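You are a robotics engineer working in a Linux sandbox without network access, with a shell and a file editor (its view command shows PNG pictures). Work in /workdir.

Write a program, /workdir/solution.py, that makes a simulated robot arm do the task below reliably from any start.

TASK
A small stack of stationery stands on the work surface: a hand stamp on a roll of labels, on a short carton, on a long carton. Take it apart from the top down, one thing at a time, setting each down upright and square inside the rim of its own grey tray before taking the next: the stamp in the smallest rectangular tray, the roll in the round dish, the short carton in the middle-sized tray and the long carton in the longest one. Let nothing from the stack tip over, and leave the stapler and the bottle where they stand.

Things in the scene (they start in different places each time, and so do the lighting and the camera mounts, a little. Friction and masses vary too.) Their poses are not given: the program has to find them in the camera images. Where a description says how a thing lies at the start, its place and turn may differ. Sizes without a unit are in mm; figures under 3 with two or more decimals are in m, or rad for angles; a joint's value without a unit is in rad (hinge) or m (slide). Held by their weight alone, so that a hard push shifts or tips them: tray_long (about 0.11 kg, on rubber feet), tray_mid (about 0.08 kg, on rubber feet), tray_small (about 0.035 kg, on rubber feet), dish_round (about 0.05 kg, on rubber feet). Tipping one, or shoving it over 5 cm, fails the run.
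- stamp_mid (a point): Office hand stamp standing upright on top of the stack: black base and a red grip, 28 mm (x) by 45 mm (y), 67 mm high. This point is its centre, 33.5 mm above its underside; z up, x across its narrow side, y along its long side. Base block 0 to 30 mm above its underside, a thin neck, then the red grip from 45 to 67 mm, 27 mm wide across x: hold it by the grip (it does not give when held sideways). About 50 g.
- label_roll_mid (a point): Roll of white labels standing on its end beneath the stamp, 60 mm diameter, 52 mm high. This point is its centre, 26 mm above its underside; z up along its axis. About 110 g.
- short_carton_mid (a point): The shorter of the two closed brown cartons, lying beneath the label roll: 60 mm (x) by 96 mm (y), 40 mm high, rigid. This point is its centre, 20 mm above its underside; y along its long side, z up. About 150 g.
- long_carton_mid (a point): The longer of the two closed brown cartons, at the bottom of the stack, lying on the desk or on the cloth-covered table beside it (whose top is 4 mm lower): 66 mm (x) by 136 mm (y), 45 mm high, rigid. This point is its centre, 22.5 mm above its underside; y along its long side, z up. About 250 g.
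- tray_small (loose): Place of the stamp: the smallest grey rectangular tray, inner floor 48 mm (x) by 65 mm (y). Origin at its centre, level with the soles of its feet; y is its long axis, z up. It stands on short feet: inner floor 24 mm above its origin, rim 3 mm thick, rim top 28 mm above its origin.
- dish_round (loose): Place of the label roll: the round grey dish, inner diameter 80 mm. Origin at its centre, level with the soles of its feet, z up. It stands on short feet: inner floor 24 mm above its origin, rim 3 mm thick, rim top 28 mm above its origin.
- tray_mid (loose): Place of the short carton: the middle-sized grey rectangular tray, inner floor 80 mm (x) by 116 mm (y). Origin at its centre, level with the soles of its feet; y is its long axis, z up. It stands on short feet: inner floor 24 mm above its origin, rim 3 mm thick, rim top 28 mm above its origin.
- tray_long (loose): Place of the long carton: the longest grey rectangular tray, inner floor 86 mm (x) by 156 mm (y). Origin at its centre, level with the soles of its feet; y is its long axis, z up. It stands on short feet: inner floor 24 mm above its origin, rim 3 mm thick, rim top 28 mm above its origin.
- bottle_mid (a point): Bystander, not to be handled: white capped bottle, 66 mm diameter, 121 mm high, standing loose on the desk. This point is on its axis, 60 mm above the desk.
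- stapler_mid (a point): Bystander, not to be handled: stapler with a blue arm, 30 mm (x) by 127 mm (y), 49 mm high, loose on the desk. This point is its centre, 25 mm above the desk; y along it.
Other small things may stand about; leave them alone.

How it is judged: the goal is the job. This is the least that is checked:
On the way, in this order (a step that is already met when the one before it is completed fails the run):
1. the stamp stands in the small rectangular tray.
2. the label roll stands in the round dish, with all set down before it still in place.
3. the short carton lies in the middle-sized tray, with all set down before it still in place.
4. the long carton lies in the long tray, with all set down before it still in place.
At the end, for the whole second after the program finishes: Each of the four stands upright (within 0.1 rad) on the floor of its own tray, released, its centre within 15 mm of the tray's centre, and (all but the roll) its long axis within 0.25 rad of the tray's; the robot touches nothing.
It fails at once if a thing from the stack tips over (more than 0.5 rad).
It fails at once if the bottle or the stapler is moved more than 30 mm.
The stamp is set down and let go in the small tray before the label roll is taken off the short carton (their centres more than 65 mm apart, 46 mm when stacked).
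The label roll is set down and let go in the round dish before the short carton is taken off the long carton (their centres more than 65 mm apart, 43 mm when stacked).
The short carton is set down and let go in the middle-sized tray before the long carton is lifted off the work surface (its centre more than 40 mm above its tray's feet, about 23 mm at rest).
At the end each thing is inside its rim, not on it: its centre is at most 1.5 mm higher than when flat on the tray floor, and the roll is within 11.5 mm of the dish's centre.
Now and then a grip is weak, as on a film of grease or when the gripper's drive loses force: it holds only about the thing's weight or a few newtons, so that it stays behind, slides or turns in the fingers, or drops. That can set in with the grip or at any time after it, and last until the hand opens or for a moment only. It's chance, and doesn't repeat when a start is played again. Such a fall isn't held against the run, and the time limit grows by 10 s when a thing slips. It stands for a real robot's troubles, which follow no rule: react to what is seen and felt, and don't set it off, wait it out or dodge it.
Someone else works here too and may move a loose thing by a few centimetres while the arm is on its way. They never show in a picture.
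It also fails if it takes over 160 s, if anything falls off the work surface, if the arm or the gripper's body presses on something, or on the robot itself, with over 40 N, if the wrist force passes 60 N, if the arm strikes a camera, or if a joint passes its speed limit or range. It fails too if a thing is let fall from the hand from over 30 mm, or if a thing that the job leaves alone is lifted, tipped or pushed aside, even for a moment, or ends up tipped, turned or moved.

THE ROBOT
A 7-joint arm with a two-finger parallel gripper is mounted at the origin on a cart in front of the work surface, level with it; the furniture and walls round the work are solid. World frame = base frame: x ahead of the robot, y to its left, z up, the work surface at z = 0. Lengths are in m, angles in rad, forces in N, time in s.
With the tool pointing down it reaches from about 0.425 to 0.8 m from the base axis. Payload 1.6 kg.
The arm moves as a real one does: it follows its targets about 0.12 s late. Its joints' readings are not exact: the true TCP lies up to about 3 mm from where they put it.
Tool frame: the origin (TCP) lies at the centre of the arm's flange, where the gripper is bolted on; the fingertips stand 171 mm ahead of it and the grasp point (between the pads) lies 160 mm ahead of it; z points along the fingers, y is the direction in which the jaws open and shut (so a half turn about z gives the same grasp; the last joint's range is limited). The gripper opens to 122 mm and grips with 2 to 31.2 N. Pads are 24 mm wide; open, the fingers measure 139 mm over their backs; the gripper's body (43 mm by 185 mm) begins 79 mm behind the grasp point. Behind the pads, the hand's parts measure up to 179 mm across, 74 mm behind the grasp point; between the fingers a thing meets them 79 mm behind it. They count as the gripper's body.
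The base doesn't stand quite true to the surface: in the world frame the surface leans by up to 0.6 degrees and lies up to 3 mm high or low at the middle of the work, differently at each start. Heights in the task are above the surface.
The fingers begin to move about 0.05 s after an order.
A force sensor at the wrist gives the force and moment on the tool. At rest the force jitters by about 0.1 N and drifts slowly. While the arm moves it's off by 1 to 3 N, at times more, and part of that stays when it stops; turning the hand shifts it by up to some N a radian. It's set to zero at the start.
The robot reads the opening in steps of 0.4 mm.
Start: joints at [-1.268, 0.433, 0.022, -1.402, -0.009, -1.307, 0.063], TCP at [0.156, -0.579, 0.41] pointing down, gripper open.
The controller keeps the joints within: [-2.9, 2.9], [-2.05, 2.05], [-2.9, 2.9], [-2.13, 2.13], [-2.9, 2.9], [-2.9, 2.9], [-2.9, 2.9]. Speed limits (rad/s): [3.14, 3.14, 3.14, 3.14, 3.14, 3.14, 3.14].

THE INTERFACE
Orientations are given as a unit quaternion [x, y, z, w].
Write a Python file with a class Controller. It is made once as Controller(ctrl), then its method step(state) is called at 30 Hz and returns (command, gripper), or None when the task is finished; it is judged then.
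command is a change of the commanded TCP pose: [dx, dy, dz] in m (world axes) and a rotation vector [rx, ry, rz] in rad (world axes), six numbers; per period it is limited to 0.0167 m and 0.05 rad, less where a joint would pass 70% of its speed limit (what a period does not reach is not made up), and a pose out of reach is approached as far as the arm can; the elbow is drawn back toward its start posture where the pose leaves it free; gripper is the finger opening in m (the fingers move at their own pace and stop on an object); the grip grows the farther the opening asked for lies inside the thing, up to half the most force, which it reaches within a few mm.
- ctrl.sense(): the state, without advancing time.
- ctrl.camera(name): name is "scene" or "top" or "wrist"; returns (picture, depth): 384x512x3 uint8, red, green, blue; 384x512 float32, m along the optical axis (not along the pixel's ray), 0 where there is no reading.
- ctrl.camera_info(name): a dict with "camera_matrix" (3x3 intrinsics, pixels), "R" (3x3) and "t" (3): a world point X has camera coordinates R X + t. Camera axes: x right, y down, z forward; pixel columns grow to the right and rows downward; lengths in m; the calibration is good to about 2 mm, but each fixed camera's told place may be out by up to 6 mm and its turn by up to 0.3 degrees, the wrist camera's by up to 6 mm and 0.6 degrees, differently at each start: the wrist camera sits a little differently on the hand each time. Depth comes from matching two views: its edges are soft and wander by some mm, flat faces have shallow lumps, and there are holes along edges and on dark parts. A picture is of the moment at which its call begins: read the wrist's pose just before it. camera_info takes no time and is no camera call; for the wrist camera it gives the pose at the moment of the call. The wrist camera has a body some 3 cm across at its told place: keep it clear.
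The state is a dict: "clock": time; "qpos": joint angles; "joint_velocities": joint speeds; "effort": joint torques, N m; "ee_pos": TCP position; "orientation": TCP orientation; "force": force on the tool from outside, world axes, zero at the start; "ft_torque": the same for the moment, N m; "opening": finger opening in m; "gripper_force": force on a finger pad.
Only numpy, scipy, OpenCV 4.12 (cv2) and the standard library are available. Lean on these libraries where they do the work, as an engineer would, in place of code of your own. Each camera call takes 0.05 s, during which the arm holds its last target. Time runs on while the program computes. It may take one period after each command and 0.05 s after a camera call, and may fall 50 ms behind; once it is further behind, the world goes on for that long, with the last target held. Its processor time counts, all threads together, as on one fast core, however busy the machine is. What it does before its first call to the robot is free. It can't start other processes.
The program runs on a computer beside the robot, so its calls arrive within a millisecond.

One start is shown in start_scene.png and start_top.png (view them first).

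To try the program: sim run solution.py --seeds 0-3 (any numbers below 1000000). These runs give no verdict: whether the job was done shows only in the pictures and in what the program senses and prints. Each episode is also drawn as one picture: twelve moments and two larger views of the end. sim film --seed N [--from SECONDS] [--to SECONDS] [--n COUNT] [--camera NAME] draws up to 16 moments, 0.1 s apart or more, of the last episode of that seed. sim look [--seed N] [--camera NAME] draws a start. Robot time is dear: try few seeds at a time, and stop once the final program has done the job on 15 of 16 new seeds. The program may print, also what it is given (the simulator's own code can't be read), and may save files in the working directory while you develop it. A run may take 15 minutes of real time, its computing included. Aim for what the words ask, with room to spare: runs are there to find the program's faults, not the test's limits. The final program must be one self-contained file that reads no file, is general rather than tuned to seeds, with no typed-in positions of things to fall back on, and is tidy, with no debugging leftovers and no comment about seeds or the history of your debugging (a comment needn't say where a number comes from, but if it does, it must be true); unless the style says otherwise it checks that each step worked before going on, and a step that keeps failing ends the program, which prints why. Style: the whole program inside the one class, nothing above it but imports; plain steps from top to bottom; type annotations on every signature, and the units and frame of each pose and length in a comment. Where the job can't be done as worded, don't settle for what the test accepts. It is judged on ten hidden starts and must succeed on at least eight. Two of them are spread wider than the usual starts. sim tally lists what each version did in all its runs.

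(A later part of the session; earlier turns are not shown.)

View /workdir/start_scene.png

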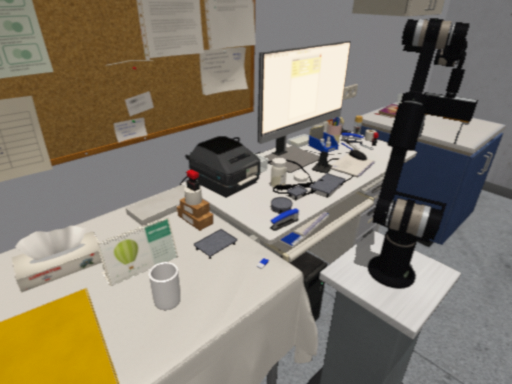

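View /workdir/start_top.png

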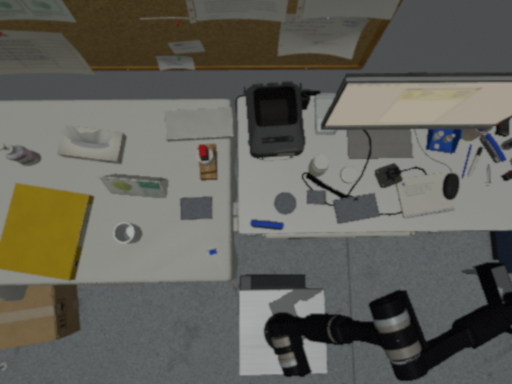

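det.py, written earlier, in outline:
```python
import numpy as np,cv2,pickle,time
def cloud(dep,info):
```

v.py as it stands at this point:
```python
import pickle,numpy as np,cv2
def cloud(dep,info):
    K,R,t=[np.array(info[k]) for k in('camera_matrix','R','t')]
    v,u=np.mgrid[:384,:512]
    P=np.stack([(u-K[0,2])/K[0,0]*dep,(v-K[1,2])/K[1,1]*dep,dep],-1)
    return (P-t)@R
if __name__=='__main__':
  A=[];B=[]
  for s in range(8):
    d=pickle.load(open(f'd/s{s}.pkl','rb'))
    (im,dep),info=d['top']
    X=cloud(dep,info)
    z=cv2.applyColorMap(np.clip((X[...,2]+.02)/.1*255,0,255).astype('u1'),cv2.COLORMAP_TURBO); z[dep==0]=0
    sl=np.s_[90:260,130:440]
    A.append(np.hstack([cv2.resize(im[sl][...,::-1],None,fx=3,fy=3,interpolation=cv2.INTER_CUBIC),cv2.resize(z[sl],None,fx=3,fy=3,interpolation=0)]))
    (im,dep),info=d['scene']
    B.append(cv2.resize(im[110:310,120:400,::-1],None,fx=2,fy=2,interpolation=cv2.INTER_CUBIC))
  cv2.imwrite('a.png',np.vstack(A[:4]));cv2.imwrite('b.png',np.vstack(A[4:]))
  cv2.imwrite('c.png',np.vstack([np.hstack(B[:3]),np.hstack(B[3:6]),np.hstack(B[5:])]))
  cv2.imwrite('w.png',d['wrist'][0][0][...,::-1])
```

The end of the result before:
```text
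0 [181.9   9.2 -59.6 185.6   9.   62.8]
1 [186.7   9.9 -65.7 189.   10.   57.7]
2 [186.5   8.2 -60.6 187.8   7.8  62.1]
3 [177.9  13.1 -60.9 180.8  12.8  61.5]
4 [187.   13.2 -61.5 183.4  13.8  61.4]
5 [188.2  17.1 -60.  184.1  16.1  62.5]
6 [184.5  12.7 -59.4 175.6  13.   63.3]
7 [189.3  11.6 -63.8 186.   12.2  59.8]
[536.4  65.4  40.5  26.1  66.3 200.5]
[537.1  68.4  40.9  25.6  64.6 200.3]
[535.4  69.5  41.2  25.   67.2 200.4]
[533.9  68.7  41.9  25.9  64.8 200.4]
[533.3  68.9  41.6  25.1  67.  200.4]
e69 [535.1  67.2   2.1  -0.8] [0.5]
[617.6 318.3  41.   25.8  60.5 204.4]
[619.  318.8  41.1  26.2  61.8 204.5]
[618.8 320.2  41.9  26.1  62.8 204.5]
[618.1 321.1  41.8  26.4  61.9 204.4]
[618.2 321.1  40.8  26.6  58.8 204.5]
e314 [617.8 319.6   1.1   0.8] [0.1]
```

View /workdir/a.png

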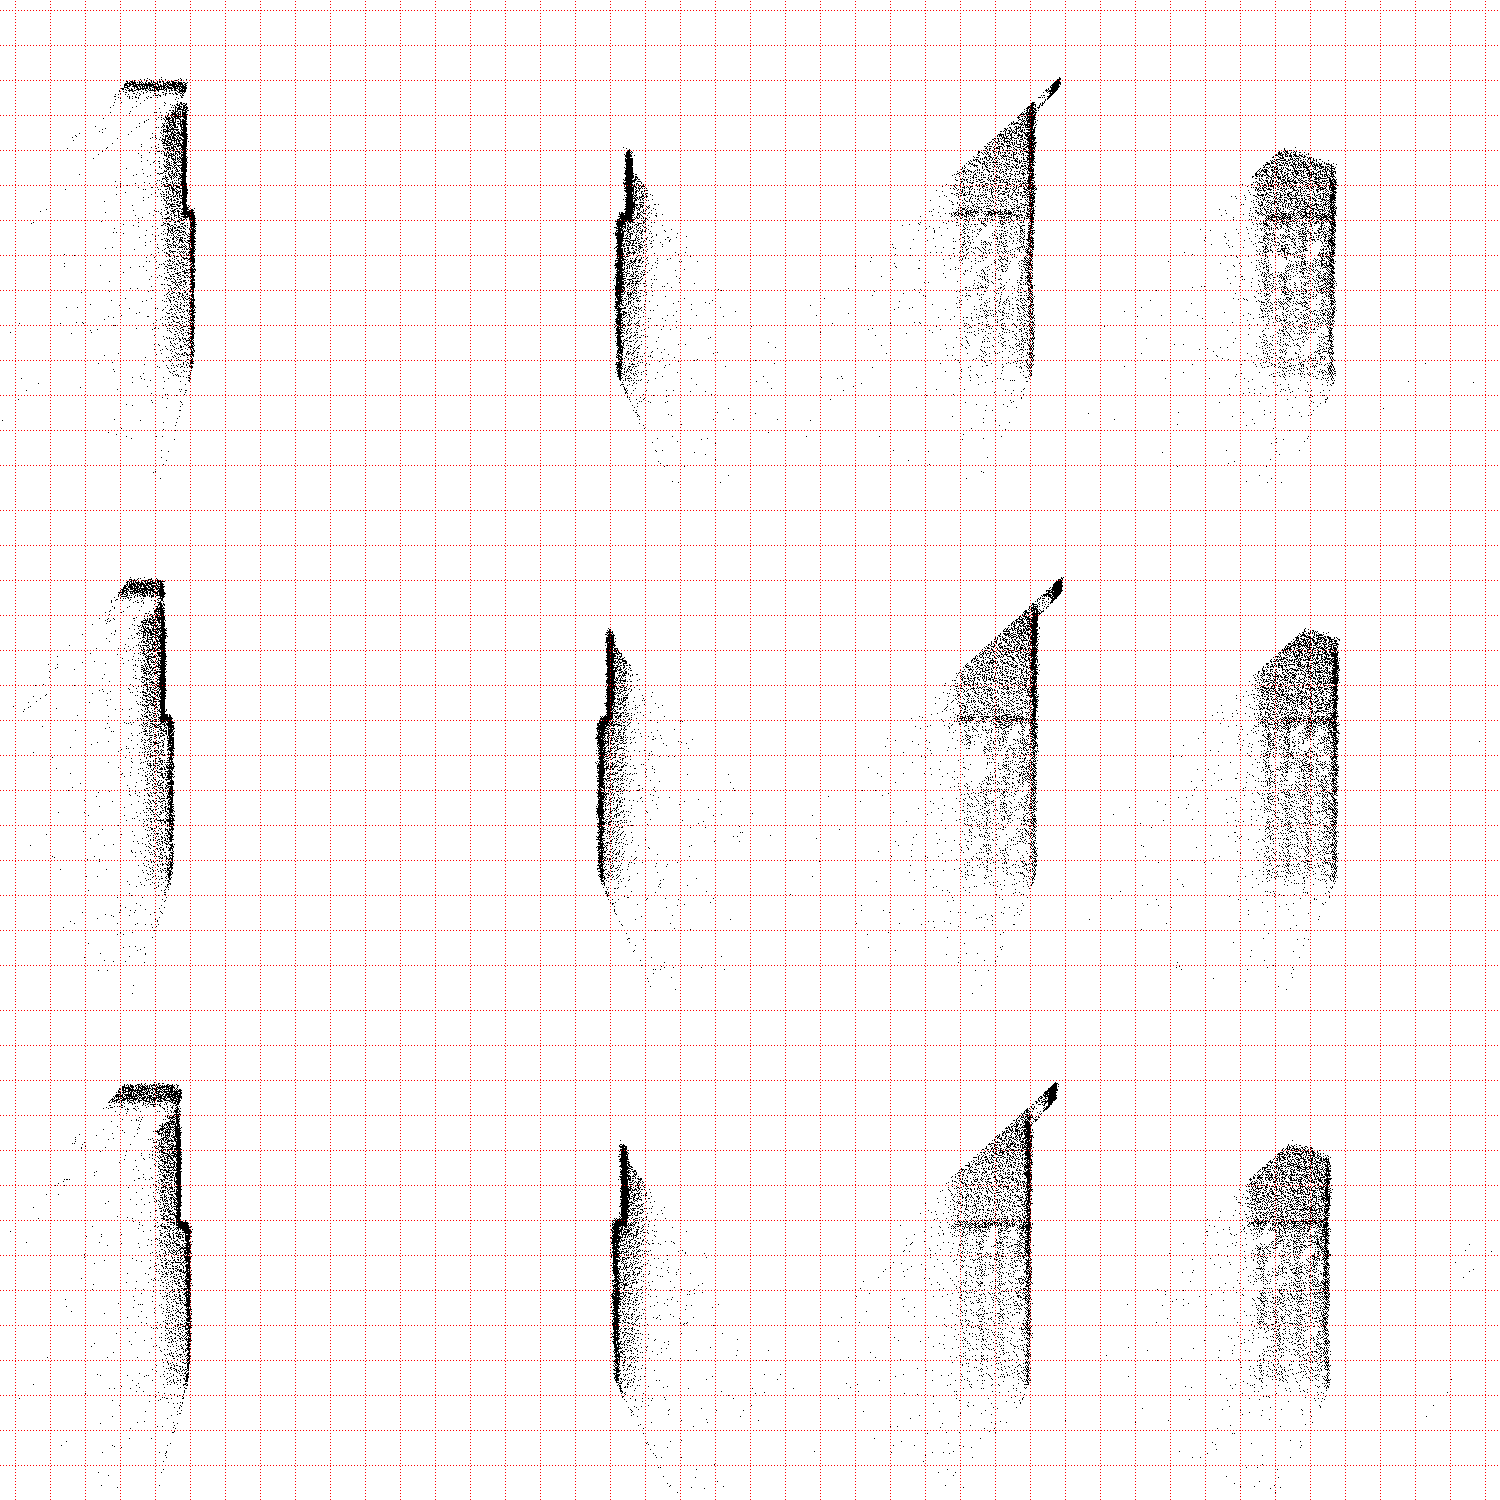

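```bash
cd /workdir; cat > v5.py <<'E'
from det import *
from scipy.spatial.transform import Rotation as Ro
np.set_printoptions(precision=1,suppress=True,linewidth=200)
for s in range(8):
    d=pickle.load(open(f'd/s{s}.pkl','rb'));(im,dep),info=d['wrist'];st=d['state']
    P=(cloud(dep,info)[(dep>0)&(dep<.2)]-st['ee_pos'])@Ro.from_quat(st['orientation']).as_matrix()*1e3
    r=[]
    for sg in(-1,1):
        Q=P[(P[:,1]*sg>40)&(P[:,2]>130)];B=Q[Q[:,2]<160]
        x=np.percentile(B[:,0],90);y=np.median(B[B[:,0]<x-6,1])
        T=Q[(abs(Q[:,1]-y)<1.)&(abs(Q[:,0]-x+12)<12)]
        r+=[x,y,np.percentile(T[:,2],99)]
    X=cloud(dep,info);m=(abs(X[...,2])<.015)&(dep>0)
    print(s,np.array(r),np.median(X[m][:,2])*1e3)
E
python3 v5.py
cat > solution.py <<'E'
from typing import Any, Generator, NamedTuple

import cv2
import numpy as np
from scipy.ndimage import gaussian_filter1d
from scipy.optimize import minimize
from scipy.spatial.transform import Rotation


class Controller:
    """Takes the stack apart from the top and sets each thing in its own tray.

    Units: lengths in m, angles in rad, forces in N, times in s. A pose is a 4x4 matrix, in the
    world frame unless its comment names another. Frames:
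      hand: origin between the fingertips, z back toward the flange, y along the jaws' travel,
            x toward the side of the wrist camera;
      face: origin at the centre of a thing's top or a tray's floor, z up, x along its long side.
    """

    Steps = Generator[tuple[np.ndarray, float], None, Any]

    class Item(NamedTuple):
        name: str
        colour: str
        top: tuple[float, float]  # length and width of its top face, m; equal if round
        height: float  # m
        tray: tuple[float, float]  # outer length and width of its tray, m; equal if round
        grip: tuple[float, float]  # lowest and highest fingertip level above its underside, m

    class View(NamedTuple):
        rgb: np.ndarray
        depth: np.ndarray  # m along the optical axis, 0 where there is no reading
        points: np.ndarray  # per pixel, m, world frame
        projection: np.ndarray  # 3x4, world point (m) to homogeneous pixel
        hand: np.ndarray  # hand pose at the moment of the picture

    class Retry(Exception):
        """This try at an item went wrong; the hand is empty and the item can be sought again."""

    class GiveUp(Exception):
        """The job cannot go on."""

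    ITEMS = (
        Item("stamp", "red", (0.042, 0.027), 0.067, (0.071, 0.054), (0.037, 0.043)),
        Item("label roll", "white", (0.060, 0.060), 0.052, (0.086, 0.086), (0.012, 0.030)),
        Item("short carton", "brown", (0.096, 0.060), 0.040, (0.122, 0.086), (0.011, 0.024)),
        Item("long carton", "brown", (0.136, 0.066), 0.045, (0.162, 0.092), (0.011, 0.028)),
    )
    TRIES = 5
    PERIOD = 1 / 30  # s
    TRAY_FLOOR = 0.024  # m above the surface
    FULL_OPENING = 0.122  # m
    JAW_ROOM = 0.022  # m, opening beyond a thing's width while the fingers pass it
    SQUEEZE = 0.012  # m, opening asked for inside a held thing
    REACH = (0.435, 0.80)  # m from the base axis
    WRIST_TURN = 2.5  # rad, largest hand yaw either way from the arm's bearing
    CELL = 0.003  # m, cell of the grids on which outlines are sought
    BORDER = 0.012  # m, band round an outline in which its face is expected to have ended
    # Pose of the hand frame in the tool frame, m.
    HAND_IN_TOOL = np.array([[1, 0, 0, 0], [0, -1, 0, 0], [0, 0, -1, 0.171], [0, 0, 0, 1.0]])

    def __init__(self, ctrl: Any) -> None:
        self.ctrl = ctrl
        self.state = ctrl.sense()
        self.opening = self.FULL_OPENING  # m, as ordered
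        self.camera_error = np.zeros(3)  # m, hand frame: told minus true wrist camera place
        self.obstacles = np.zeros((0, 3))  # m, world frame: points seen above the surface
        self.trays: dict[str, np.ndarray] = {}  # floor pose of each item's tray
        self.stack = np.eye(4)  # top pose of the highest thing last seen on the stack
        self.held: Controller.Item | None = None
        self.in_hand = np.eye(4)  # top pose of the held item, hand frame
        self.steps = self.run()

    def step(self, state: dict[str, Any]) -> tuple[np.ndarray, float] | None:
        self.state = state
        try:
            return next(self.steps, None)
        except self.GiveUp as reason:
            print(f"Stopped: {reason}.")
            return None

    # ---------------------------------------------------------------- the job

    def run(self) -> Steps:
        yield from self.wait(0.3)
        self.calibrate_wrist_camera()
        self.survey()
        for item in self.ITEMS:
            yield from self.transfer(item)
        print("Done: all four things were seen standing in their trays.")

    def transfer(self, item: Item) -> Steps:
        """Gets one item into its tray, starting again from wherever it is if a try goes wrong."""
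        top = self.stack.copy()  # where the item's top is expected
        for attempt in range(self.TRIES):
            try:
                top = yield from self.seek(item, top, strayed=attempt > 0)
                if attempt == 0:
                    self.stack = self.pose(top[:3, 3] - [0, 0, item.height], self.yaw(top))
                elif self.is_home(item, top, self.look()):
                    return
                yield from self.pick(item, top)
                yield from self.place(item)
                top = self.trays[item.name] @ self.pose([0, 0, item.height])
                yield from self.inspect(item, top)
                return
            except self.Retry as reason:
                print(f"{self.state['clock']:.1f} s, {item.name}: {reason}.")
                if self.held:
                    top = self.hand() @ self.in_hand
                    self.held = None
        raise self.GiveUp(f"the {item.name} is not in its tray after {self.TRIES} tries")

    def seek(self, item: Item, expected: np.ndarray, strayed: bool) -> Steps:
        """Looks for an item about its expected top pose; returns the top pose found."""
        x, y, z = expected[:3, 3]
        yaw = self.yaw(self.hand() if strayed else expected)
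        yaw = self.nearest_yaw(expected, yaw)
        for rise in (0.06, 0.16):  # m, fingertips above the expected top
            yield from self.travel(self.pose([x, y, z + rise], yaw), self.FULL_OPENING)
            view = self.look()
            top = self.find_item(item, view, expected, 0.07, (z - 0.02, z + 0.02))
            if top is None and strayed:
                top = self.find_item(item, view, expected, 0.06, (item.height - 0.015, z + 0.02))
            if top is None and strayed:
                top = self.find_item(item, view, expected, 0.20, (item.height - 0.015, 0.108))
            if top is not None:
                return top
        raise self.GiveUp(f"the {item.name} is not to be seen standing upright")

    def pick(self, item: Item, top: np.ndarray) -> Steps:
        """Grips the item whose top pose is given and lifts it just clear of its support."""
        opening = item.top[1] + self.JAW_ROOM
        # Line up above it until a fresh picture agrees with the pose aimed at.
        for _ in range(4):
            top, reach_down = self.choose_grasp(item, top)  # m, fingertips below its top
            yield from self.travel(top @ self.pose([0, 0, 0.025]), opening, margin=0.012)
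            aimed, top = top, self.find_again(item, top)
            if self.distance(aimed, top) < 0.008 and abs(self.yaw(np.linalg.inv(aimed) @ top)) < 0.1:
                break
        else:
            raise self.Retry("it keeps moving")
        above = top @ self.pose([0, 0, 0.025])
        grasp = top @ self.pose([0, 0, -reach_down])
        if self.distance(self.hand(), above) > 0.003:
            yield from self.move(above)
        if not (yield from self.move(grasp, speed=0.06, limit=7.0)):
            yield from self.move(above)
            raise self.Retry("the hand met something on its way down")
        seen = self.find_item(item, self.look(), top, 0.05, (top[2, 3] - 0.02, top[2, 3] + 0.02))
        if seen is not None and self.distance(seen, top) > 0.007:
            yield from self.move(above)
            raise self.Retry("it is not midway between the fingers")

        yield from self.move_jaws(item.top[1] - self.SQUEEZE)
        if abs(self.state["opening"] - item.top[1]) > 0.005:
            yield from self.let_go(item)
            raise self.Retry("the jaws did not close on its width")
        self.held, self.in_hand = item, np.linalg.inv(grasp) @ top
        self.obstacles = self.obstacles[~self.within(self.obstacles, item, top)]

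        # A short lift shows whether the grip holds, while a slip is still harmless.
        grasp = self.hand()
        yield from self.move(self.pose([0, 0, 0.015]) @ grasp, speed=0.06)
        slide, turn = self.measure_hold(self.look())
        if slide > 0.005 or turn > 0.12:
            yield from self.lower(grasp)
            yield from self.let_go(item)
            raise self.Retry("it slipped in the fingers")

    def place(self, item: Item) -> Steps:
        """Carries the held item to its tray, lowers it onto the floor and lets go."""
        for _ in range(4):
            yield from self.approach_tray(item)
            yield from self.move(self.pose([0, 0, 0.014]) @ self.set_down_pose(item), speed=0.1)
            view = self.look()
            self.measure_hold(view)
            if not self.tray_is_unmoved(item, view):
                continue
            goal = self.set_down_pose(item)
            yield from self.lower(goal)
            if self.hand()[2, 3] - goal[2, 3] > 0.0025:
                # An early touch is either the rim or the item having slid lower in the fingers.
                view = self.look()
                self.measure_hold(view)
                offset = self.distance(self.hand(), self.set_down_pose(item))
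                if offset > 0.008 or not self.tray_is_unmoved(item, view):
                    yield from self.move(self.pose([0, 0, 0.02]) @ self.hand(), speed=0.06)
                    continue
            yield from self.let_go(item)
            return
        raise self.GiveUp(f"the {item.name} cannot be lined up with its tray")

    def approach_tray(self, item: Item) -> Steps:
        """Stops short of the tray, where the camera sees it past the held item, and locates it."""
        tray = self.trays[item.name]
        tray = self.pose(tray[:3, 3], self.choose_tray_yaw(item, self.in_hand[2, 3])[0])
        misses = 0
        for _ in range(5):
            back, rise = 0.035 + 0.03 * misses, 0.05 + 0.06 * misses  # m
            tips = item.height - self.in_hand[2, 3] + rise  # m above the tray's floor
            yield from self.travel(tray @ self.pose([-back, 0, tips]), self.opening)
            view = self.look()
            self.measure_hold(view)
            seen = self.find_tray(item, view, tray, 0.06 + 0.02 * misses)
            if seen is None:
                misses += 1
                if misses > 2:
                    break
                continue
            shift, tray = self.distance(seen, tray), seen
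            self.trays[item.name] = tray
            if shift < 0.016:
                return
        raise self.GiveUp(f"the tray of the {item.name} cannot be located")

    def let_go(self, item: Item) -> Steps:
        """Opens the jaws and draws the fingers back clear of the item."""
        self.held = None
        yield from self.move_jaws(item.top[1] + self.JAW_ROOM)
        clear = item.height - item.grip[0] + 0.025  # m
        yield from self.move(self.hand() @ self.pose([0, 0, clear]), speed=0.12)

    def inspect(self, item: Item, expected: np.ndarray) -> Steps:
        """Checks from above that the item, its top expected at the given pose, is in its tray."""
        yield from self.move_jaws(self.FULL_OPENING, speed=0.3)
        view = self.look()
        z = expected[2, 3]
        top = self.find_item(item, view, expected, 0.06, (z - 0.03, z + 0.02))
        if top is None or not self.is_home(item, top, view):
            raise self.Retry("it is not flat and square inside the rim")

    def is_home(self, item: Item, top: np.ndarray, view: View) -> bool:
        """Whether an item with this top pose stands flat, centred and square in its tray."""
        if self.distance(top, self.trays[item.name]) > 0.08:
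            return False
        tray = self.find_tray(item, view, self.trays[item.name], 0.06)
        if tray is not None:
            self.trays[item.name] = tray
        in_tray = np.linalg.inv(self.trays[item.name]) @ top  # top pose, tray's frame
        skew = 0.0 if item.top[0] == item.top[1] else abs(np.sin(self.yaw(in_tray)))
        overhang = np.hypot(*in_tray[:2, 3]) + skew * item.top[0] / 2  # m, toward the rim
        return overhang < 0.009 and abs(in_tray[2, 3] - item.height) < 0.003 and self.tilt(top) < 0.08

    # ---------------------------------------------------------------- planning

    def choose_grasp(self, item: Item, top: np.ndarray) -> tuple[np.ndarray, float]:
        """Picks the deepest grasp that leaves the hand room both here and at the tray.

        Returns the top pose turned to the hand's yaw, and how far below it the fingertips go (m).
        """
        others = self.obstacles[~self.within(self.obstacles, item, top)]
        yaws = self.grasp_yaws(item, top)
        opening = item.top[1] + self.JAW_ROOM
        floors = [self.lowest_level(others, top[:2, 3], yaw, opening, 0.006) for yaw in yaws]
        options = []
        for level in np.linspace(*item.grip, 4):
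            reach_down = item.height - level
            tray_room = self.choose_tray_yaw(item, reach_down)[1]
            for yaw, floor in zip(yaws, floors):
                room = min(top[2, 3] - reach_down - floor, tray_room, 0.008)  # m
                turn = abs(yaw - self.arm_yaw(self.hand()))
                options.append((100 * room + 10 * reach_down - 0.02 * turn, yaw, reach_down))
        _, yaw, reach_down = max(options)
        return top @ self.pose([0, 0, 0], yaw - self.yaw(top)), reach_down

    def choose_tray_yaw(self, item: Item, reach_down: float) -> tuple[float, float]:
        """The hand's yaw for setting down, and the room (m) it leaves above the obstacles.

        reach_down is how far the fingertips are below the item's top, m.
        """
        tray = self.trays[item.name]
        others = self.obstacles[~self.within(self.obstacles, item, self.hand() @ self.in_hand)]
        others = others[others[:, 2] > tray[2, 3] + 0.012]
        tips = tray[2, 3] + item.height - reach_down  # m, world z
        options = []
        for yaw in self.grasp_yaws(item, tray):
            floor = self.lowest_level(others, tray[:2, 3], yaw, item.top[1] + self.JAW_ROOM, 0.008)
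            room = min(tips - floor, 0.008)
            options.append((100 * room - 0.02 * abs(yaw - self.arm_yaw(self.hand())), yaw, room))
        return max(options)[1:]

    def grasp_yaws(self, item: Item, face: np.ndarray) -> list[float]:
        """The hand yaws within the wrist's range that put the jaws across the face's width."""
        bearing = np.arctan2(face[1, 3], face[0, 3])
        spacing = np.pi / 8 if item.top[0] == item.top[1] else np.pi
        yaws = self.yaw(face) + spacing * np.arange(-16, 17)
        return list(yaws[abs(yaws - bearing) < self.WRIST_TURN])

    def nearest_yaw(self, face: np.ndarray, yaw: float) -> float:
        """Of this yaw and its half turns, the one in the wrist's range needing the least turning."""
        yaws = self.grasp_yaws(self.ITEMS[0], self.pose(face[:3, 3], yaw))
        return min(yaws, key=lambda option: abs(option - self.arm_yaw(self.hand())))

    def set_down_pose(self, item: Item) -> np.ndarray:
        """The hand pose at which the held item stands centred on its tray's floor."""
        return self.trays[item.name] @ self.pose([0, 0, item.height]) @ np.linalg.inv(self.in_hand)

    def lowest_level(self, points: np.ndarray, place: np.ndarray, yaw: float, opening: float,
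                     margin: float, load: Item | None = None) -> float:
        """The lowest world z (m) of the fingertips at which hand and load stay above the points.

        points and place (x, y) are in the world frame; margin widens each part sideways; all in m.
        """
        near = points[(abs(points[:, 0] - place[0]) < 0.14) & (abs(points[:, 1] - place[1]) < 0.14)]
        local = self.to_frame(self.pose([*place, 0], yaw), near)
        finger = opening / 2 + 0.0045
        parts = [  # centre x, y, half length, half width and underside z; m, hand frame
            (0, finger, 0.012, 0.0045, 0),
            (0, -finger, 0.012, 0.0045, 0),
            (0, 0, 0.022, 0.093, 0.085),  # gripper body
            (0.05, 0.016, 0.05, 0.018, 0.135),  # wrist camera
        ]
        if load:
            underside = self.in_hand[2, 3] - load.height
            parts.append((self.in_hand[0, 3], 0, load.top[0] / 2, load.top[1] / 2, underside))
        level = -np.inf
        for x, y, length, width, underside in parts:
            below = (abs(local[:, 0] - x) < length + margin) & (abs(local[:, 1] - y) < width + margin)
            level = max(level, local[below, 2].max(initial=0.0) - underside)
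        return level

    # ---------------------------------------------------------------- motion

    def travel(self, goal: np.ndarray, opening: float, margin: float = 0.025) -> Steps:
        """Moves to a hand pose, keeping margin (m) from the obstacles and a load no higher than need be."""
        start, end = self.coordinates(self.hand()), self.coordinates(goal)
        path = np.linspace(start, end, 25)
        radius = np.hypot(path[1:, 0], path[1:, 1])
        path[1:, :2] *= (np.clip(radius, *self.REACH) / radius)[:, None]
        if np.hypot(*end[:2]) > self.REACH[0] - 0.015:
            path[-1, :2] = end[:2]
        widest = max(opening, self.opening)
        need = np.array([self.lowest_level(self.obstacles, row[:2], row[3], widest, margin * 0.7, self.held)
                         for row in path]) + margin
        need[-1] = max(need[-1], end[2])
        gaps = np.linalg.norm(path[:, None, :2] - path[None, :, :2], axis=2)
        levels = (np.r_[max(need[0], start[2]), need[1:]][None] - gaps).max(axis=1)
        path[:, 2] = levels if self.held else np.maximum(levels, path[:, 2])
        last = np.r_[path[-1, :2], need[-1], end[3:]]
        self.opening = opening
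        if not (yield from self.follow(np.vstack([start, path, last]), 0.2 if self.held else 0.3, 15.0)):
            raise self.GiveUp("the hand ran into something on its way")

    def move(self, goal: np.ndarray, speed: float = 0.1, limit: float = 20.0) -> Steps:
        """Moves straight to a hand pose at speed (m/s); returns False if stopped by limit (N)."""
        path = np.array([self.coordinates(self.hand()), self.coordinates(goal)])
        return (yield from self.follow(path, speed, limit))

    def follow(self, path: np.ndarray, speed: float, limit: float) -> Steps:
        """Runs smoothly through rows of hand coordinates; returns False if stopped by limit (N)."""
        legs = np.diff(path, axis=0)
        turn_rate = 1.0 if self.held else 1.3  # rad/s
        durations = np.hypot(np.linalg.norm(legs[:, :3], axis=1) / speed,
                             np.linalg.norm(legs[:, 3:], axis=1) / turn_rate)
        times = np.r_[0, np.cumsum(durations + 1e-6)]
        ease = 2.0 if speed < 0.15 else 3.5  # periods
        ticks = np.arange(-2.5 * ease, times[-1] / self.PERIOD + 2.5 * ease + 1) * self.PERIOD
        rows = np.column_stack([np.interp(ticks, times, column) for column in path.T])
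        rows = gaussian_filter1d(rows, ease, axis=0, mode="nearest", truncate=2.0)
        turns = Rotation.from_euler("ZYX", rows[:, 3:])
        flanges = rows[:, :3] + turns.apply([0, 0, self.HAND_IN_TOOL[2, 3]])
        commands = np.hstack([np.diff(flanges, axis=0), (turns[1:] * turns[:-1].inv()).as_rotvec()])
        resting_force = self.state["force"].copy()
        for command in commands:
            yield from self.send(command)
            if np.linalg.norm(self.state["force"] - resting_force) > limit:
                for _ in range(4):  # take back what the arm has not yet followed
                    yield from self.send(-command)
                yield from self.settle()
                return False
        yield from self.settle()
        return True

    def lower(self, goal: np.ndarray) -> Steps:
        """Creeps down toward a hand pose until the load is felt to rest or the pose is well passed."""
        resting = []
        for _ in range(3):
            yield from self.send(np.zeros(6))
            resting.append(self.state["force"][2])
        for _ in range(120):
            error = goal[:3, 3] - self.hand()[:3, 3]  # m, world frame
            if self.state["force"][2] - np.mean(resting) > 3.0 or error[2] > 0.003:
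                break
            sink = 0.0006 if error[2] < -0.008 else 0.00025  # m per period
            yield from self.send(np.r_[np.clip(0.08 * error[:2], -0.0005, 0.0005), -sink, 0, 0, 0])
        for _ in range(3):  # take back what the arm has not yet followed
            yield from self.send(np.r_[0, 0, 0.00025, 0, 0, 0])
        yield from self.wait(0.15)

    def move_jaws(self, opening: float, speed: float = 0.06) -> Steps:
        """Takes the ordered opening (m) to a new value at speed (m/s) and waits for the fingers."""
        count = int(abs(opening - self.opening) / speed / self.PERIOD) + 2
        for self.opening in np.linspace(self.opening, opening, count)[1:]:
            yield from self.send(np.zeros(6))
        for _ in range(15):
            before = self.state["opening"]
            yield from self.wait(0.1)
            if abs(self.state["opening"] - before) < 0.0005:
                break

    def settle(self) -> Steps:
        """Waits until the arm has caught up with its target."""
        places = []
        while len(places) < 6 or (len(places) < 20 and np.ptp(places[-4:], axis=0).max() > 0.0004):
            yield from self.send(np.zeros(6))
            places.append(self.hand()[:3, 3])

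    def wait(self, duration: float) -> Steps:
        for _ in range(round(duration / self.PERIOD)):
            yield from self.send(np.zeros(6))

    def send(self, command: np.ndarray) -> Steps:
        """Gives one period's command (m and rad, world axes) and checks that the load is still there."""
        yield command, float(self.opening)
        if self.held and self.state["opening"] < self.held.top[1] - self.SQUEEZE / 2:
            raise self.Retry("it was lost from the fingers")

    # ---------------------------------------------------------------- seeing

    def calibrate_wrist_camera(self) -> None:
        """Finds the wrist camera's offset from where it sees the two open pads."""
        view = self.capture("wrist")
        points = self.to_frame(view.hand, view.points[(view.depth > 0) & (view.depth < 0.2)])
        corners = []  # m, hand frame: front face, inner face and tip of each pad
        for side in (-1, 1):
            pad = points[(side * points[:, 1] > 0.04) & (points[:, 2] < 0.041)]
            middle = pad[pad[:, 2] > 0.011]
            if len(middle) < 200:
                raise self.GiveUp("the wrist camera does not see the fingers")
            x = np.percentile(middle[:, 0], 90)
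            y = np.median(middle[middle[:, 0] < x - 0.006, 1])
            inner = pad[(abs(pad[:, 1] - y) < 0.001) & (abs(pad[:, 0] - x + 0.012) < 0.012)]
            corners.append([x, y, np.percentile(inner[:, 2], 1)])
        self.camera_error = np.mean(corners, axis=0) - [0.012, 0, 0.002]

    def survey(self) -> None:
        """Finds the stack, the trays and the obstacles roughly, from the overhead camera."""
        view = self.capture("top", frames=3)
        points, rgb = view.points, view.rgb.astype(np.float32)
        in_reach = (view.depth > 0) & (points[..., 0] > 0.2) & (np.hypot(points[..., 0], points[..., 1]) < 0.85)
        on_surface = in_reach & (abs(points[..., 2]) < 0.02)
        for tolerance in (0.012, 0.008, 0.006):
            surface = self.fit_plane(points[on_surface])
            heights = self.to_frame(surface, points)[..., 2]
            on_surface = in_reach & (abs(heights) < tolerance)

        stack_height = sum(item.height for item in self.ITEMS)
        red = in_reach & self.has_colour(rgb, "red") & (abs(heights - stack_height) < 0.03)
        if red.sum() < 8:
            raise self.GiveUp("the overhead camera does not see the stamp on the stack")
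        self.stack = self.pose([*np.median(points[red], axis=0)[:2], stack_height])

        # A tray is a plateau at tray height, darker than the surface but not black.
        shade = rgb.mean(axis=2) / np.median(rgb.mean(axis=2)[on_surface])
        likeness = np.clip(np.minimum(heights - 0.006, 0.045 - heights) / 0.01, 0, 1) * in_reach
        likeness *= np.clip((0.97 - shade) / 0.1, 0, 1) * np.clip((shade - 0.25) / 0.2, 0, 1)
        plane = surface @ self.pose([0, 0, self.TRAY_FLOOR])
        grid = self.grid(0.68, self.CELL)
        inside = self.sample(view, likeness, plane, grid)
        for item in reversed(self.ITEMS):  # largest first: a small outline fits in a large tray
            score, x, y, yaw = self.match_outline(inside, 1 - inside, item.tray)
            if score < 0.3:
                raise self.GiveUp(f"the overhead camera does not see the tray of the {item.name}")
            centre = (plane @ [x, y, 0, 1])[:2]
            self.trays[item.name] = self.pose([*centre, self.TRAY_FLOOR], yaw + self.yaw(plane))
            inside[self.outline_distance(grid, item.tray, (x, y, yaw)) < 0] = 0

        # The stack is left out: the wrist camera maps it more exactly.
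        keep = (view.depth > 0) & (heights > 0.015) & (points[..., 0] > 0.3) & (abs(points[..., 1]) < 0.75)
        keep &= (points[..., 1] > -0.45) | (heights < 0.15)
        keep &= np.linalg.norm(points[..., :2] - self.stack[:2, 3], axis=2) > 0.1
        self.obstacles = np.column_stack([points[keep][:, :2], heights[keep]])

    def capture(self, camera: str, frames: int = 1) -> View:
        hand = self.hand(self.ctrl.sense())
        info = self.ctrl.camera_info(camera)
        pictures, depths = zip(*(self.ctrl.camera(camera) for _ in range(frames)))
        depth = cv2.medianBlur(np.median(depths, axis=0).astype(np.float32), 3)
        matrix, turn, shift = (np.array(info[key], float) for key in ("camera_matrix", "R", "t"))
        if camera == "wrist":
            shift += turn @ hand[:3, :3] @ self.camera_error
        rows, columns = np.indices(depth.shape)
        pixels = np.dstack([columns * depth, rows * depth, depth])
        points = pixels @ (np.linalg.inv(matrix).T @ turn) - shift @ turn
        return self.View(pictures[0], depth, points, matrix @ np.column_stack([turn, shift]), hand)

    def look(self) -> View:
        """Takes a wrist picture and brings the obstacles up to date with it."""
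        view = self.capture("wrist")
        window = np.ones((5, 5), np.uint8)
        nearest, farthest = cv2.erode(view.depth, window), cv2.dilate(view.depth, window)
        pixels, ranges = self.project(view, self.obstacles)
        columns, rows = np.clip(pixels, -1, 1000).round().astype(int).T
        shown = (ranges > 0.05) & (columns >= 0) & (columns < nearest.shape[1]) & (rows >= 0) & (rows < len(nearest))
        gone = np.zeros(len(ranges), bool)
        gone[shown] = nearest[rows[shown], columns[shown]] > ranges[shown] + 0.008

        solid = (nearest > 0) & (farthest - nearest < 0.015) & (farthest < 0.5) & (view.points[..., 2] > 0.015)
        fresh = view.points[::3, ::3][solid[::3, ::3]]
        local = self.to_frame(view.hand, fresh)
        own = (abs(local[:, 0]) < 0.035) & (abs(local[:, 1]) < 0.1) & (local[:, 2] > -0.008)
        if self.held:
            own |= self.within(local, self.held, self.in_hand, margin=0.03)
        points = np.vstack([fresh[~own], self.obstacles[~gone]])
        voxels = (points / 0.005).round().astype(np.int64) @ [1 << 20, 1 << 10, 1]
        self.obstacles = points[np.unique(voxels, return_index=True)[1]]
        return view

    def find_again(self, item: Item, expected: np.ndarray) -> np.ndarray:
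        """Takes a fresh picture and returns the item's top pose, which must be near the expected one."""
        z = expected[2, 3]
        top = self.find_item(item, self.look(), expected, 0.06, (z - 0.02, z + 0.02))
        if top is None:
            raise self.Retry("it is no longer where it was seen")
        return top

    def find_item(self, item: Item, view: View, expected: np.ndarray, radius: float,
                  levels: tuple[float, float]) -> np.ndarray | None:
        """The item's top pose, within radius (m) of the expected one and a range of world z (m)."""
        top = self.find_face(view, item.top, item.colour, expected, radius, levels, 0.15)
        if top is not None and self.tilt(top) < 0.06:
            return self.pose(top[:3, 3], self.yaw(top))
        return top

    def find_tray(self, item: Item, view: View, expected: np.ndarray, radius: float) -> np.ndarray | None:
        """The level floor pose of the item's tray, within radius (m) of the expected one."""
        levels = (self.TRAY_FLOOR - 0.014, self.TRAY_FLOOR + 0.012)
        floor = self.find_face(view, item.tray, None, expected, radius, levels, 0.3)
        return None if floor is None else self.pose(floor[:3, 3], self.yaw(floor))

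    def tray_is_unmoved(self, item: Item, view: View) -> bool:
        """Whether what shows of the tray round the held item agrees with its known pose."""
        tray = self.trays[item.name]
        grid = self.grid(item.tray[0] / 2 + self.BORDER, 0.0015)
        evidence = self.sample(view, self.face_evidence(view, tray, 0.006), tray, grid)
        _, x, y, yaw = self.refine_outline(grid, evidence, item.tray, (0, 0, 0))
        return np.hypot(x, y) < 0.005 and self.misfit(grid, evidence, item.tray, (x, y, yaw)) < 0.35

    def measure_hold(self, view: View) -> tuple[float, float]:
        """Updates the held item's pose in the hand; returns how far it has slid (m) and turned (rad)."""
        expected = view.hand @ self.in_hand
        z = expected[2, 3]
        top = self.find_item(self.held, view, expected, 0.03, (z - 0.04, z + 0.015))
        if top is None:
            return 0.0, 0.0
        seen = np.linalg.inv(view.hand) @ top
        # The pads leave it free only to slide and to pitch about the jaws' axis.
        seen[:3, :3] = Rotation.from_euler("y", np.arctan2(seen[0, 2], seen[2, 2])).as_matrix()
        change = np.linalg.inv(self.in_hand) @ seen
        self.in_hand = seen
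        return float(abs(change[2, 3])), self.tilt(change)

    def find_face(self, view: View, size: tuple[float, float], colour: str | None, expected: np.ndarray,
                  radius: float, levels: tuple[float, float], worst_misfit: float) -> np.ndarray | None:
        """The pose of the upward face that best fits an outline of size (m), or None.

        It is sought within radius (m) of the expected pose and between two levels of world z (m).
        """
        smooth = cv2.GaussianBlur(view.points.astype(np.float32), (5, 5), 1.2)
        normals = np.cross(np.gradient(smooth, axis=0), np.gradient(smooth, axis=1))
        upward = (normals[..., 2] > 0.78 * np.linalg.norm(normals, axis=2)) & (view.depth > 0)
        upward &= np.linalg.norm(smooth[..., :2] - expected[:2, 3], axis=2) < radius + size[0] / 2
        _, labels, stats, _ = cv2.connectedComponentsWithStats(upward.astype(np.uint8), connectivity=4)
        best_score, best = 0.15, None
        for label in 1 + np.flatnonzero(stats[1:, cv2.CC_STAT_AREA] > 150):
            patch = labels == label
            if not levels[0] < np.median(view.points[patch, 2]) < levels[1]:
                continue
            if colour and self.has_colour(view.rgb[patch], colour).mean() < 0.4:
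                continue
            plane = self.fit_plane(view.points[patch]) @ self.pose([0, 0, 0], self.yaw(expected))
            plane = plane @ self.pose([*self.to_frame(plane, expected[:3, 3])[:2], 0])
            evidence = self.face_evidence(view, plane, 0.0035)
            span = np.hypot(*size) / 2 + self.BORDER  # m
            coarse = self.sample(view, evidence, plane, self.grid(radius + span, self.CELL))
            score, x, y, yaw = self.match_outline(np.maximum(coarse, 0), np.maximum(-coarse, 0), size)
            if score < best_score:
                continue
            face = plane @ self.pose([x, y, 0], yaw)
            grid = self.grid(size[0] / 2 + self.BORDER, 0.001)
            fine = self.sample(view, evidence, face, grid)
            _, x, y, yaw = self.refine_outline(grid, fine, size, (0, 0, 0))
            if self.misfit(grid, fine, size, (x, y, yaw)) < worst_misfit:
                best_score, best = score, face @ self.pose([x, y, 0], yaw)
        return best

    def face_evidence(self, view: View, plane: np.ndarray, drop: float) -> np.ndarray:
        """Per pixel: 1 on the plane (a pose), -1 more than drop (m) below it, 0 hidden or unread."""
        heights = (view.points - plane[:3, 3]) @ plane[:3, 2]
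        return np.where(heights < -drop, -1.0, heights < 0.008) * (view.depth > 0)

    def match_outline(self, inside: np.ndarray, outside: np.ndarray,
                      size: tuple[float, float]) -> tuple[float, float, float, float]:
        """Best score and x, y (m), yaw of an outline on two grids of evidence for and against a face."""
        kernel_grid = self.grid(np.hypot(*size) / 2 + self.BORDER, self.CELL)
        evidence = np.dstack([inside, outside]).astype(np.float32)
        matches = []
        for yaw in [0.0] if size[0] == size[1] else np.arange(-12, 12) * np.pi / 24:
            distance = self.outline_distance(kernel_grid, size, (0, 0, yaw))
            face, border = distance < 0, (distance >= 0) & (distance < self.BORDER)
            face, border = face / face.sum() / 2, border / border.sum() / 2
            kernel = np.dstack([face - border, border - face]).astype(np.float32)
            scores = cv2.matchTemplate(evidence, kernel, cv2.TM_CCORR)
            _, score, _, (column, row) = cv2.minMaxLoc(scores)
            middle = (len(scores) - 1) / 2
            matches.append((score, (row - middle) * self.CELL, (column - middle) * self.CELL, yaw))
        return max(matches)

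    def refine_outline(self, grid: np.ndarray, evidence: np.ndarray, size: tuple[float, float],
                       start: tuple[float, float, float]) -> tuple[float, float, float, float]:
        """Moves an outline from start (x, y in m and yaw, grid's frame) onto the face's edges."""
        near = (abs(self.outline_distance(grid, size, start)) < self.BORDER) & (evidence != 0)
        cells, weights = grid[near], evidence[near]
        scale = np.array([0.001, 0.001, 0.0 if size[0] == size[1] else 0.002 / size[0]])

        def cost(change: np.ndarray) -> float:
            return weights @ np.tanh(self.outline_distance(cells, size, start + change * scale) / 0.002)

        result = minimize(cost, np.zeros(3), method="L-BFGS-B", bounds=[(-8, 8)] * 3, options={"ftol": 1e-6})
        return result.fun, *(start + result.x * scale)

    def misfit(self, grid: np.ndarray, evidence: np.ndarray, size: tuple[float, float],
               place: tuple[float, float, float]) -> float:
        """The share of the evidence that speaks against an outline at place (x, y in m and yaw)."""
        distance = self.outline_distance(grid, size, place)
        face = evidence[(distance < -0.002) & (evidence != 0)]
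        border = evidence[(distance > 0.002) & (distance < self.BORDER) & (evidence != 0)]
        if min(len(face), len(border)) < 30:
            return 1.0
        return max(np.mean(face < 0), np.mean(border > 0))

    def sample(self, view: View, image: np.ndarray, plane: np.ndarray, grid: np.ndarray) -> np.ndarray:
        """The image's values at the grid's points (m), which lie in the xy plane of the given pose."""
        pixels, _ = self.project(view, grid @ plane[:3, :2].T + plane[:3, 3])
        return cv2.remap(image.astype(np.float32), pixels.astype(np.float32), None, cv2.INTER_LINEAR)

    @staticmethod
    def has_colour(rgb: np.ndarray, colour: str) -> np.ndarray:
        red, green, blue = np.moveaxis(rgb.astype(np.float32), -1, 0)
        if colour == "red":
            return red > 1.7 * np.maximum(green, blue)
        if colour == "brown":
            return (red > 1.3 * blue) & (red < 1.9 * green)
        return (red < 1.4 * blue) & (blue < 1.4 * red) & (green > 50)

    # ---------------------------------------------------------------- geometry

    def hand(self, state: dict[str, Any] | None = None) -> np.ndarray:
        """The hand's pose in the given state, by default the latest."""
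        state = state or self.state
        tool = self.pose(state["ee_pos"])
        tool[:3, :3] = Rotation.from_quat(state["orientation"]).as_matrix()
        return tool @ self.HAND_IN_TOOL

    def coordinates(self, hand: np.ndarray) -> np.ndarray:
        """A hand pose as x, y, z (m), yaw, pitch and roll (rad), world frame."""
        _, pitch, roll = Rotation.from_matrix(hand[:3, :3]).as_euler("ZYX")
        return np.r_[hand[:3, 3], self.arm_yaw(hand), pitch, roll]

    def arm_yaw(self, hand: np.ndarray) -> float:
        """The pose's yaw, taken within a half turn of the arm's bearing as the last joint needs."""
        bearing = np.arctan2(hand[1, 3], hand[0, 3])
        return bearing + (self.yaw(hand) - bearing + np.pi) % (2 * np.pi) - np.pi

    def within(self, points: np.ndarray, item: Item, top: np.ndarray, margin: float = 0.008) -> np.ndarray:
        """Which points (m) lie within margin (m) of an item whose top pose is given in their frame."""
        local = self.to_frame(top, points)
        beside = self.outline_distance(local[:, :2], item.top, (0, 0, 0)) < margin
        return beside & (local[:, 2] < 0.015) & (local[:, 2] > -item.height - margin + 0.011)

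    def fit_plane(self, points: np.ndarray) -> np.ndarray:
        """A pose at the points' centre (m), its z their upward normal and its yaw zero."""
        centre = points.mean(axis=0)
        slopes = np.linalg.lstsq(points[:, :2] - centre[:2], points[:, 2] - centre[2], rcond=None)[0]
        plane = self.pose(centre)
        pitch = -np.arctan(slopes[0])
        plane[:3, :3] = Rotation.from_euler("YX", [pitch, np.arctan(slopes[1] * np.cos(pitch))]).as_matrix()
        return plane

    @staticmethod
    def outline_distance(points: np.ndarray, size: tuple[float, float],
                         place: tuple[float, float, float]) -> np.ndarray:
        """How far (m) plane points lie outside a rectangle or circle at place (x, y in m and yaw)."""
        x, y = points[..., 0] - place[0], points[..., 1] - place[1]
        if size[0] == size[1]:
            return np.hypot(x, y) - size[0] / 2
        cos, sin = np.cos(place[2]), np.sin(place[2])
        return np.maximum(abs(cos * x + sin * y) - size[0] / 2, abs(cos * y - sin * x) - size[1] / 2)

    @staticmethod
    def grid(half_width: float, cell: float) -> np.ndarray:
        """A square of plane points (m) about the origin, x down the rows and y along the columns."""
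        count = int(np.ceil(half_width / cell))
        return np.moveaxis(np.mgrid[-count:count + 1, -count:count + 1], 0, -1) * cell

    @staticmethod
    def project(view: View, points: np.ndarray) -> tuple[np.ndarray, np.ndarray]:
        """The pixels (column, row) and depths (m) at which a view shows world points (m)."""
        image = points @ view.projection[:, :3].T + view.projection[:, 3]
        return image[..., :2] / np.maximum(image[..., 2:], 1e-3), image[..., 2]

    @staticmethod
    def pose(position: Any, yaw: float = 0.0) -> np.ndarray:
        """The level pose at a position (m) turned by yaw (rad) about z."""
        cos, sin = np.cos(yaw), np.sin(yaw)
        x, y, z = position
        return np.array([[cos, -sin, 0, x], [sin, cos, 0, y], [0, 0, 1, z], [0, 0, 0, 1.0]])

    @staticmethod
    def to_frame(pose: np.ndarray, points: np.ndarray) -> np.ndarray:
        """The points (m) in the frame that has the given pose."""
        return (points - pose[:3, 3]) @ pose[:3, :3]

    @staticmethod
    def distance(first: np.ndarray, second: np.ndarray) -> float:
        """The horizontal distance between two poses, m."""
        return float(np.linalg.norm(first[:2, 3] - second[:2, 3]))

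    @staticmethod
    def yaw(pose: np.ndarray) -> float:
        return float(np.arctan2(pose[1, 0], pose[0, 0]))

    @staticmethod
    def tilt(pose: np.ndarray) -> float:
        return float(np.arccos(np.clip(pose[2, 2], -1, 1)))
E
cat > devtail.py <<'E'

import pickle, os, time, traceback
np.set_printoptions(precision=1,suppress=True,linewidth=200)
Base=Controller
def fm(p):
    return 'None' if p is None else '%s y%.2f t%.3f'%(p[:3,3]*1e3,Base.yaw(p),Base.tilt(p))
class Controller(Base):
    def __init__(s,c):
        s.L=[];s.V=[];s.T=[];s.tag='';super().__init__(c)
    def P(s,*a):
        s.T.append('%6.1f '%s.state['clock']+' '.join(map(str,a)))
    def step(s,st):
        s.L.append((st,s.held.name if s.held else '',s.opening,s.tag))
        try:r=super().step(st)
        except Exception: print(traceback.format_exc());r=None
        if r is None or len(s.L)%150==0:
            if not hasattr(s,'n'):
                s.n='r%d_%d'%(time.time()%100000,os.getpid());print('log',s.n)
            open('/workdir/d/%s.txt'%s.n,'w').write('\n'.join(s.T)+'\n')
        if r is None: pickle.dump((s.L,s.V),open('/workdir/d/%s.pkl'%s.n,'wb'))
        return r
    def capture(s,c,frames=1):
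        v=super().capture(c,frames);s.V.append((s.state['clock'],v.rgb,v.depth,v.projection,v.hand));return v
    def survey(s):
        super().survey();s.P('cam',s.camera_error*1e3,'stack',fm(s.stack),*[fm(t) for t in s.trays.values()])
    def find_face(s,view,size,colour,expected,*a):
        s.mf=[];t=time.process_time();r=super().find_face(view,size,colour,expected,*a)
        s.P(' v%d'%(len(s.V)-1),'find',colour or 'tray',fm(r),'d',None if r is None else (r-expected)[:3,3]*1e3,'mf',np.array(s.mf)*100,'%.0fms'%((time.process_time()-t)*1e3));return r
    def misfit(s,*a):
        r=super().misfit(*a);s.mf.append(r);return r
    def refine_outline(s,*a):
        s.ro=super().refine_outline(*a);return s.ro
    def tray_is_unmoved(s,*a):
        s.mf=[];r=super().tray_is_unmoved(*a);s.P(' unmoved',r,np.array(s.ro[-3:])*1e3,np.array(s.mf)*100);return r
    def measure_hold(s,v):
        r=super().measure_hold(v);s.P(' hold',fm(s.in_hand),np.array(r)*1e3);return r
    def choose_grasp(s,i,t):
        r=super().choose_grasp(i,t);s.P(' grasp',fm(r[0]),'level %.0f'%((i.height-r[1])*1e3));return r
    def is_home(s,i,t,v):
        r=super().is_home(i,t,v);q=np.linalg.inv(s.trays[i.name])@t;s.P('HOME',i.name,r,fm(q))
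        print('  home %.1f'%s.state['clock'],i.name,r,q[:3,3]*1e3-[0,0,i.height*1e3],'%.3f'%np.sin(s.yaw(q)));return r
    def follow(s,path,speed,limit):
        t=s.state['clock'];s.tag='follow';r=yield from super().follow(path,speed,limit);s.tag=''
        s.P('move',r,'%.1fs'%(s.state['clock']-t),path[-1,:3]*1e3,'%.2f'%path[-1,3],'zmax %.0f'%(path[:,2].max()*1e3),'err',(s.coordinates(s.hand())-path[-1])[:4]*1e3,'n',len(s.obstacles));return r
    def lower(s,g):
        n=len(s.L);s.tag='lower';r=yield from super().lower(g);s.tag='';f=np.array([l[0]['force'][2] for l in s.L[n:]])
        s.P('lower',(s.hand()-g)[:3,3]*1e3,'F',f[-14:]-f[0]);return r
    def move_jaws(s,*a,**k):
        yield from super().move_jaws(*a,**k);s.P('jaws %.1f %.1fN'%(s.state['opening']*1e3,s.state['gripper_force']))
E
cat > go.sh <<'E'
cat solution.py devtail.py > dev.py; sim run dev.py --seeds $1
E
cat > off.py <<'E'
import pickle,numpy as np,time
from solution import Controller as C
np.set_printoptions(precision=1,suppress=True,linewidth=200)
class F:
    def __init__(s,d):s.d=d
    def sense(s):return s.d['state']
    def camera_info(s,n):return s.d[n][1]
    def camera(s,n):return s.d[n][0]
for k in range(8):
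    c=C(F(pickle.load(open(f'd/s{k}.pkl','rb'))));t=time.time();c.calibrate_wrist_camera()
    m=c.match_outline;sc=[]
    def mm(*a):
        r=m(*a);sc.append(r[0]*100);return r
    c.match_outline=mm
    c.survey();print(k,c.camera_error*1e3,c.stack[:3,3]*1e3,*[t[:2,3]*1e3 for t in c.trays.values()],np.array(sc),len(c.obstacles),round(time.time()-t,2))
E
python3 off.py
```

```text
0 [  9.1 -59.4 165.1   9.2  62.7 164.9] 3.9318457112388705
1 [  9.9 -65.4 166.8  10.1  57.5 166. ] 0.4070647523000455
2 [  8.4 -60.5 166.8   7.7  61.8 165.8] -6.596088610707196
3 [ 13.  -60.9 162.1  12.9  61.5 164.3] -1.042486583728374
4 [ 13.2 -61.3 169.8  13.9  61.3 170.8] -0.8377497881201876
5 [ 17.  -60.  169.7  16.3  62.4 168.8] -8.73428143564934
6 [ 12.6 -59.4 161.5  13.   63.3 161.3] 5.558419262411376
7 [ 11.7 -63.5 165.8  12.3  59.5 165. ] -3.9681700084038427
0 [-2.9 -1.7  3.7] [549.3 307.6 204. ] [ 457.  -341.2] [ 508.  -119.2] [511.   24.8] [310.  303.8] [86.6 82.2 87.6 86.9] 56462 2.06
1 [-2.   4.   2.3] [519.4  54.2 204. ] [377. 427.] [ 410. -191.] [650. 304.] [ 524. -269.] [83.2 87.1 86.9 75.7] 52599 2.03
2 [-4.  -0.7  1.5] [493.8 330.8 204. ] [565.4  18.7] [ 472.4 -281.3] [355.4 438.7] [ 481.4 -122.3] [84.8 85.  86.7 86.2] 53754 1.94
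3 [ 1.  -0.3  5.1] [530.9  90.9 204. ] [478.3 -99.1] [334.3 302.9] [ 472.2 -270.1] [466.3 347.9] [81.8 89.4 82.8 83.7] 54464 2.02
4 [ 1.5 -0.1 -2.2] [530.3  69.5 204. ] [596.  304.1] [ 521.  -211.8] [449.  -85.8] [320.  379.1] [87.5 86.2 88.1 84. ] 58600 2.07
5 [ 4.7 -1.2 -0.1] [517.9 308.6 204. ] [ 524.9 -125. ] [506.9  58. ] [ 416.9 -263. ] [341.9 391. ] [84.  88.4 87.3 86. ] 55793 2.0
6 [ 0.9 -2.   7.8] [614.6 315.2 204. ] [391.8 334.5] [544.8  70.5] [ 550.8 -130.5] [ 418.8 -331.5] [88.2 87.9 82.5 84.5] 53739 2.03
7 [0.  2.  2.6] [540.2  31.2 204. ] [371.8 356.7] [ 500.8 -192.3] [518.8 341.7] [ 524.8 -327.3] [89.4 84.1 87.9 79. ] 53709 2.02
```

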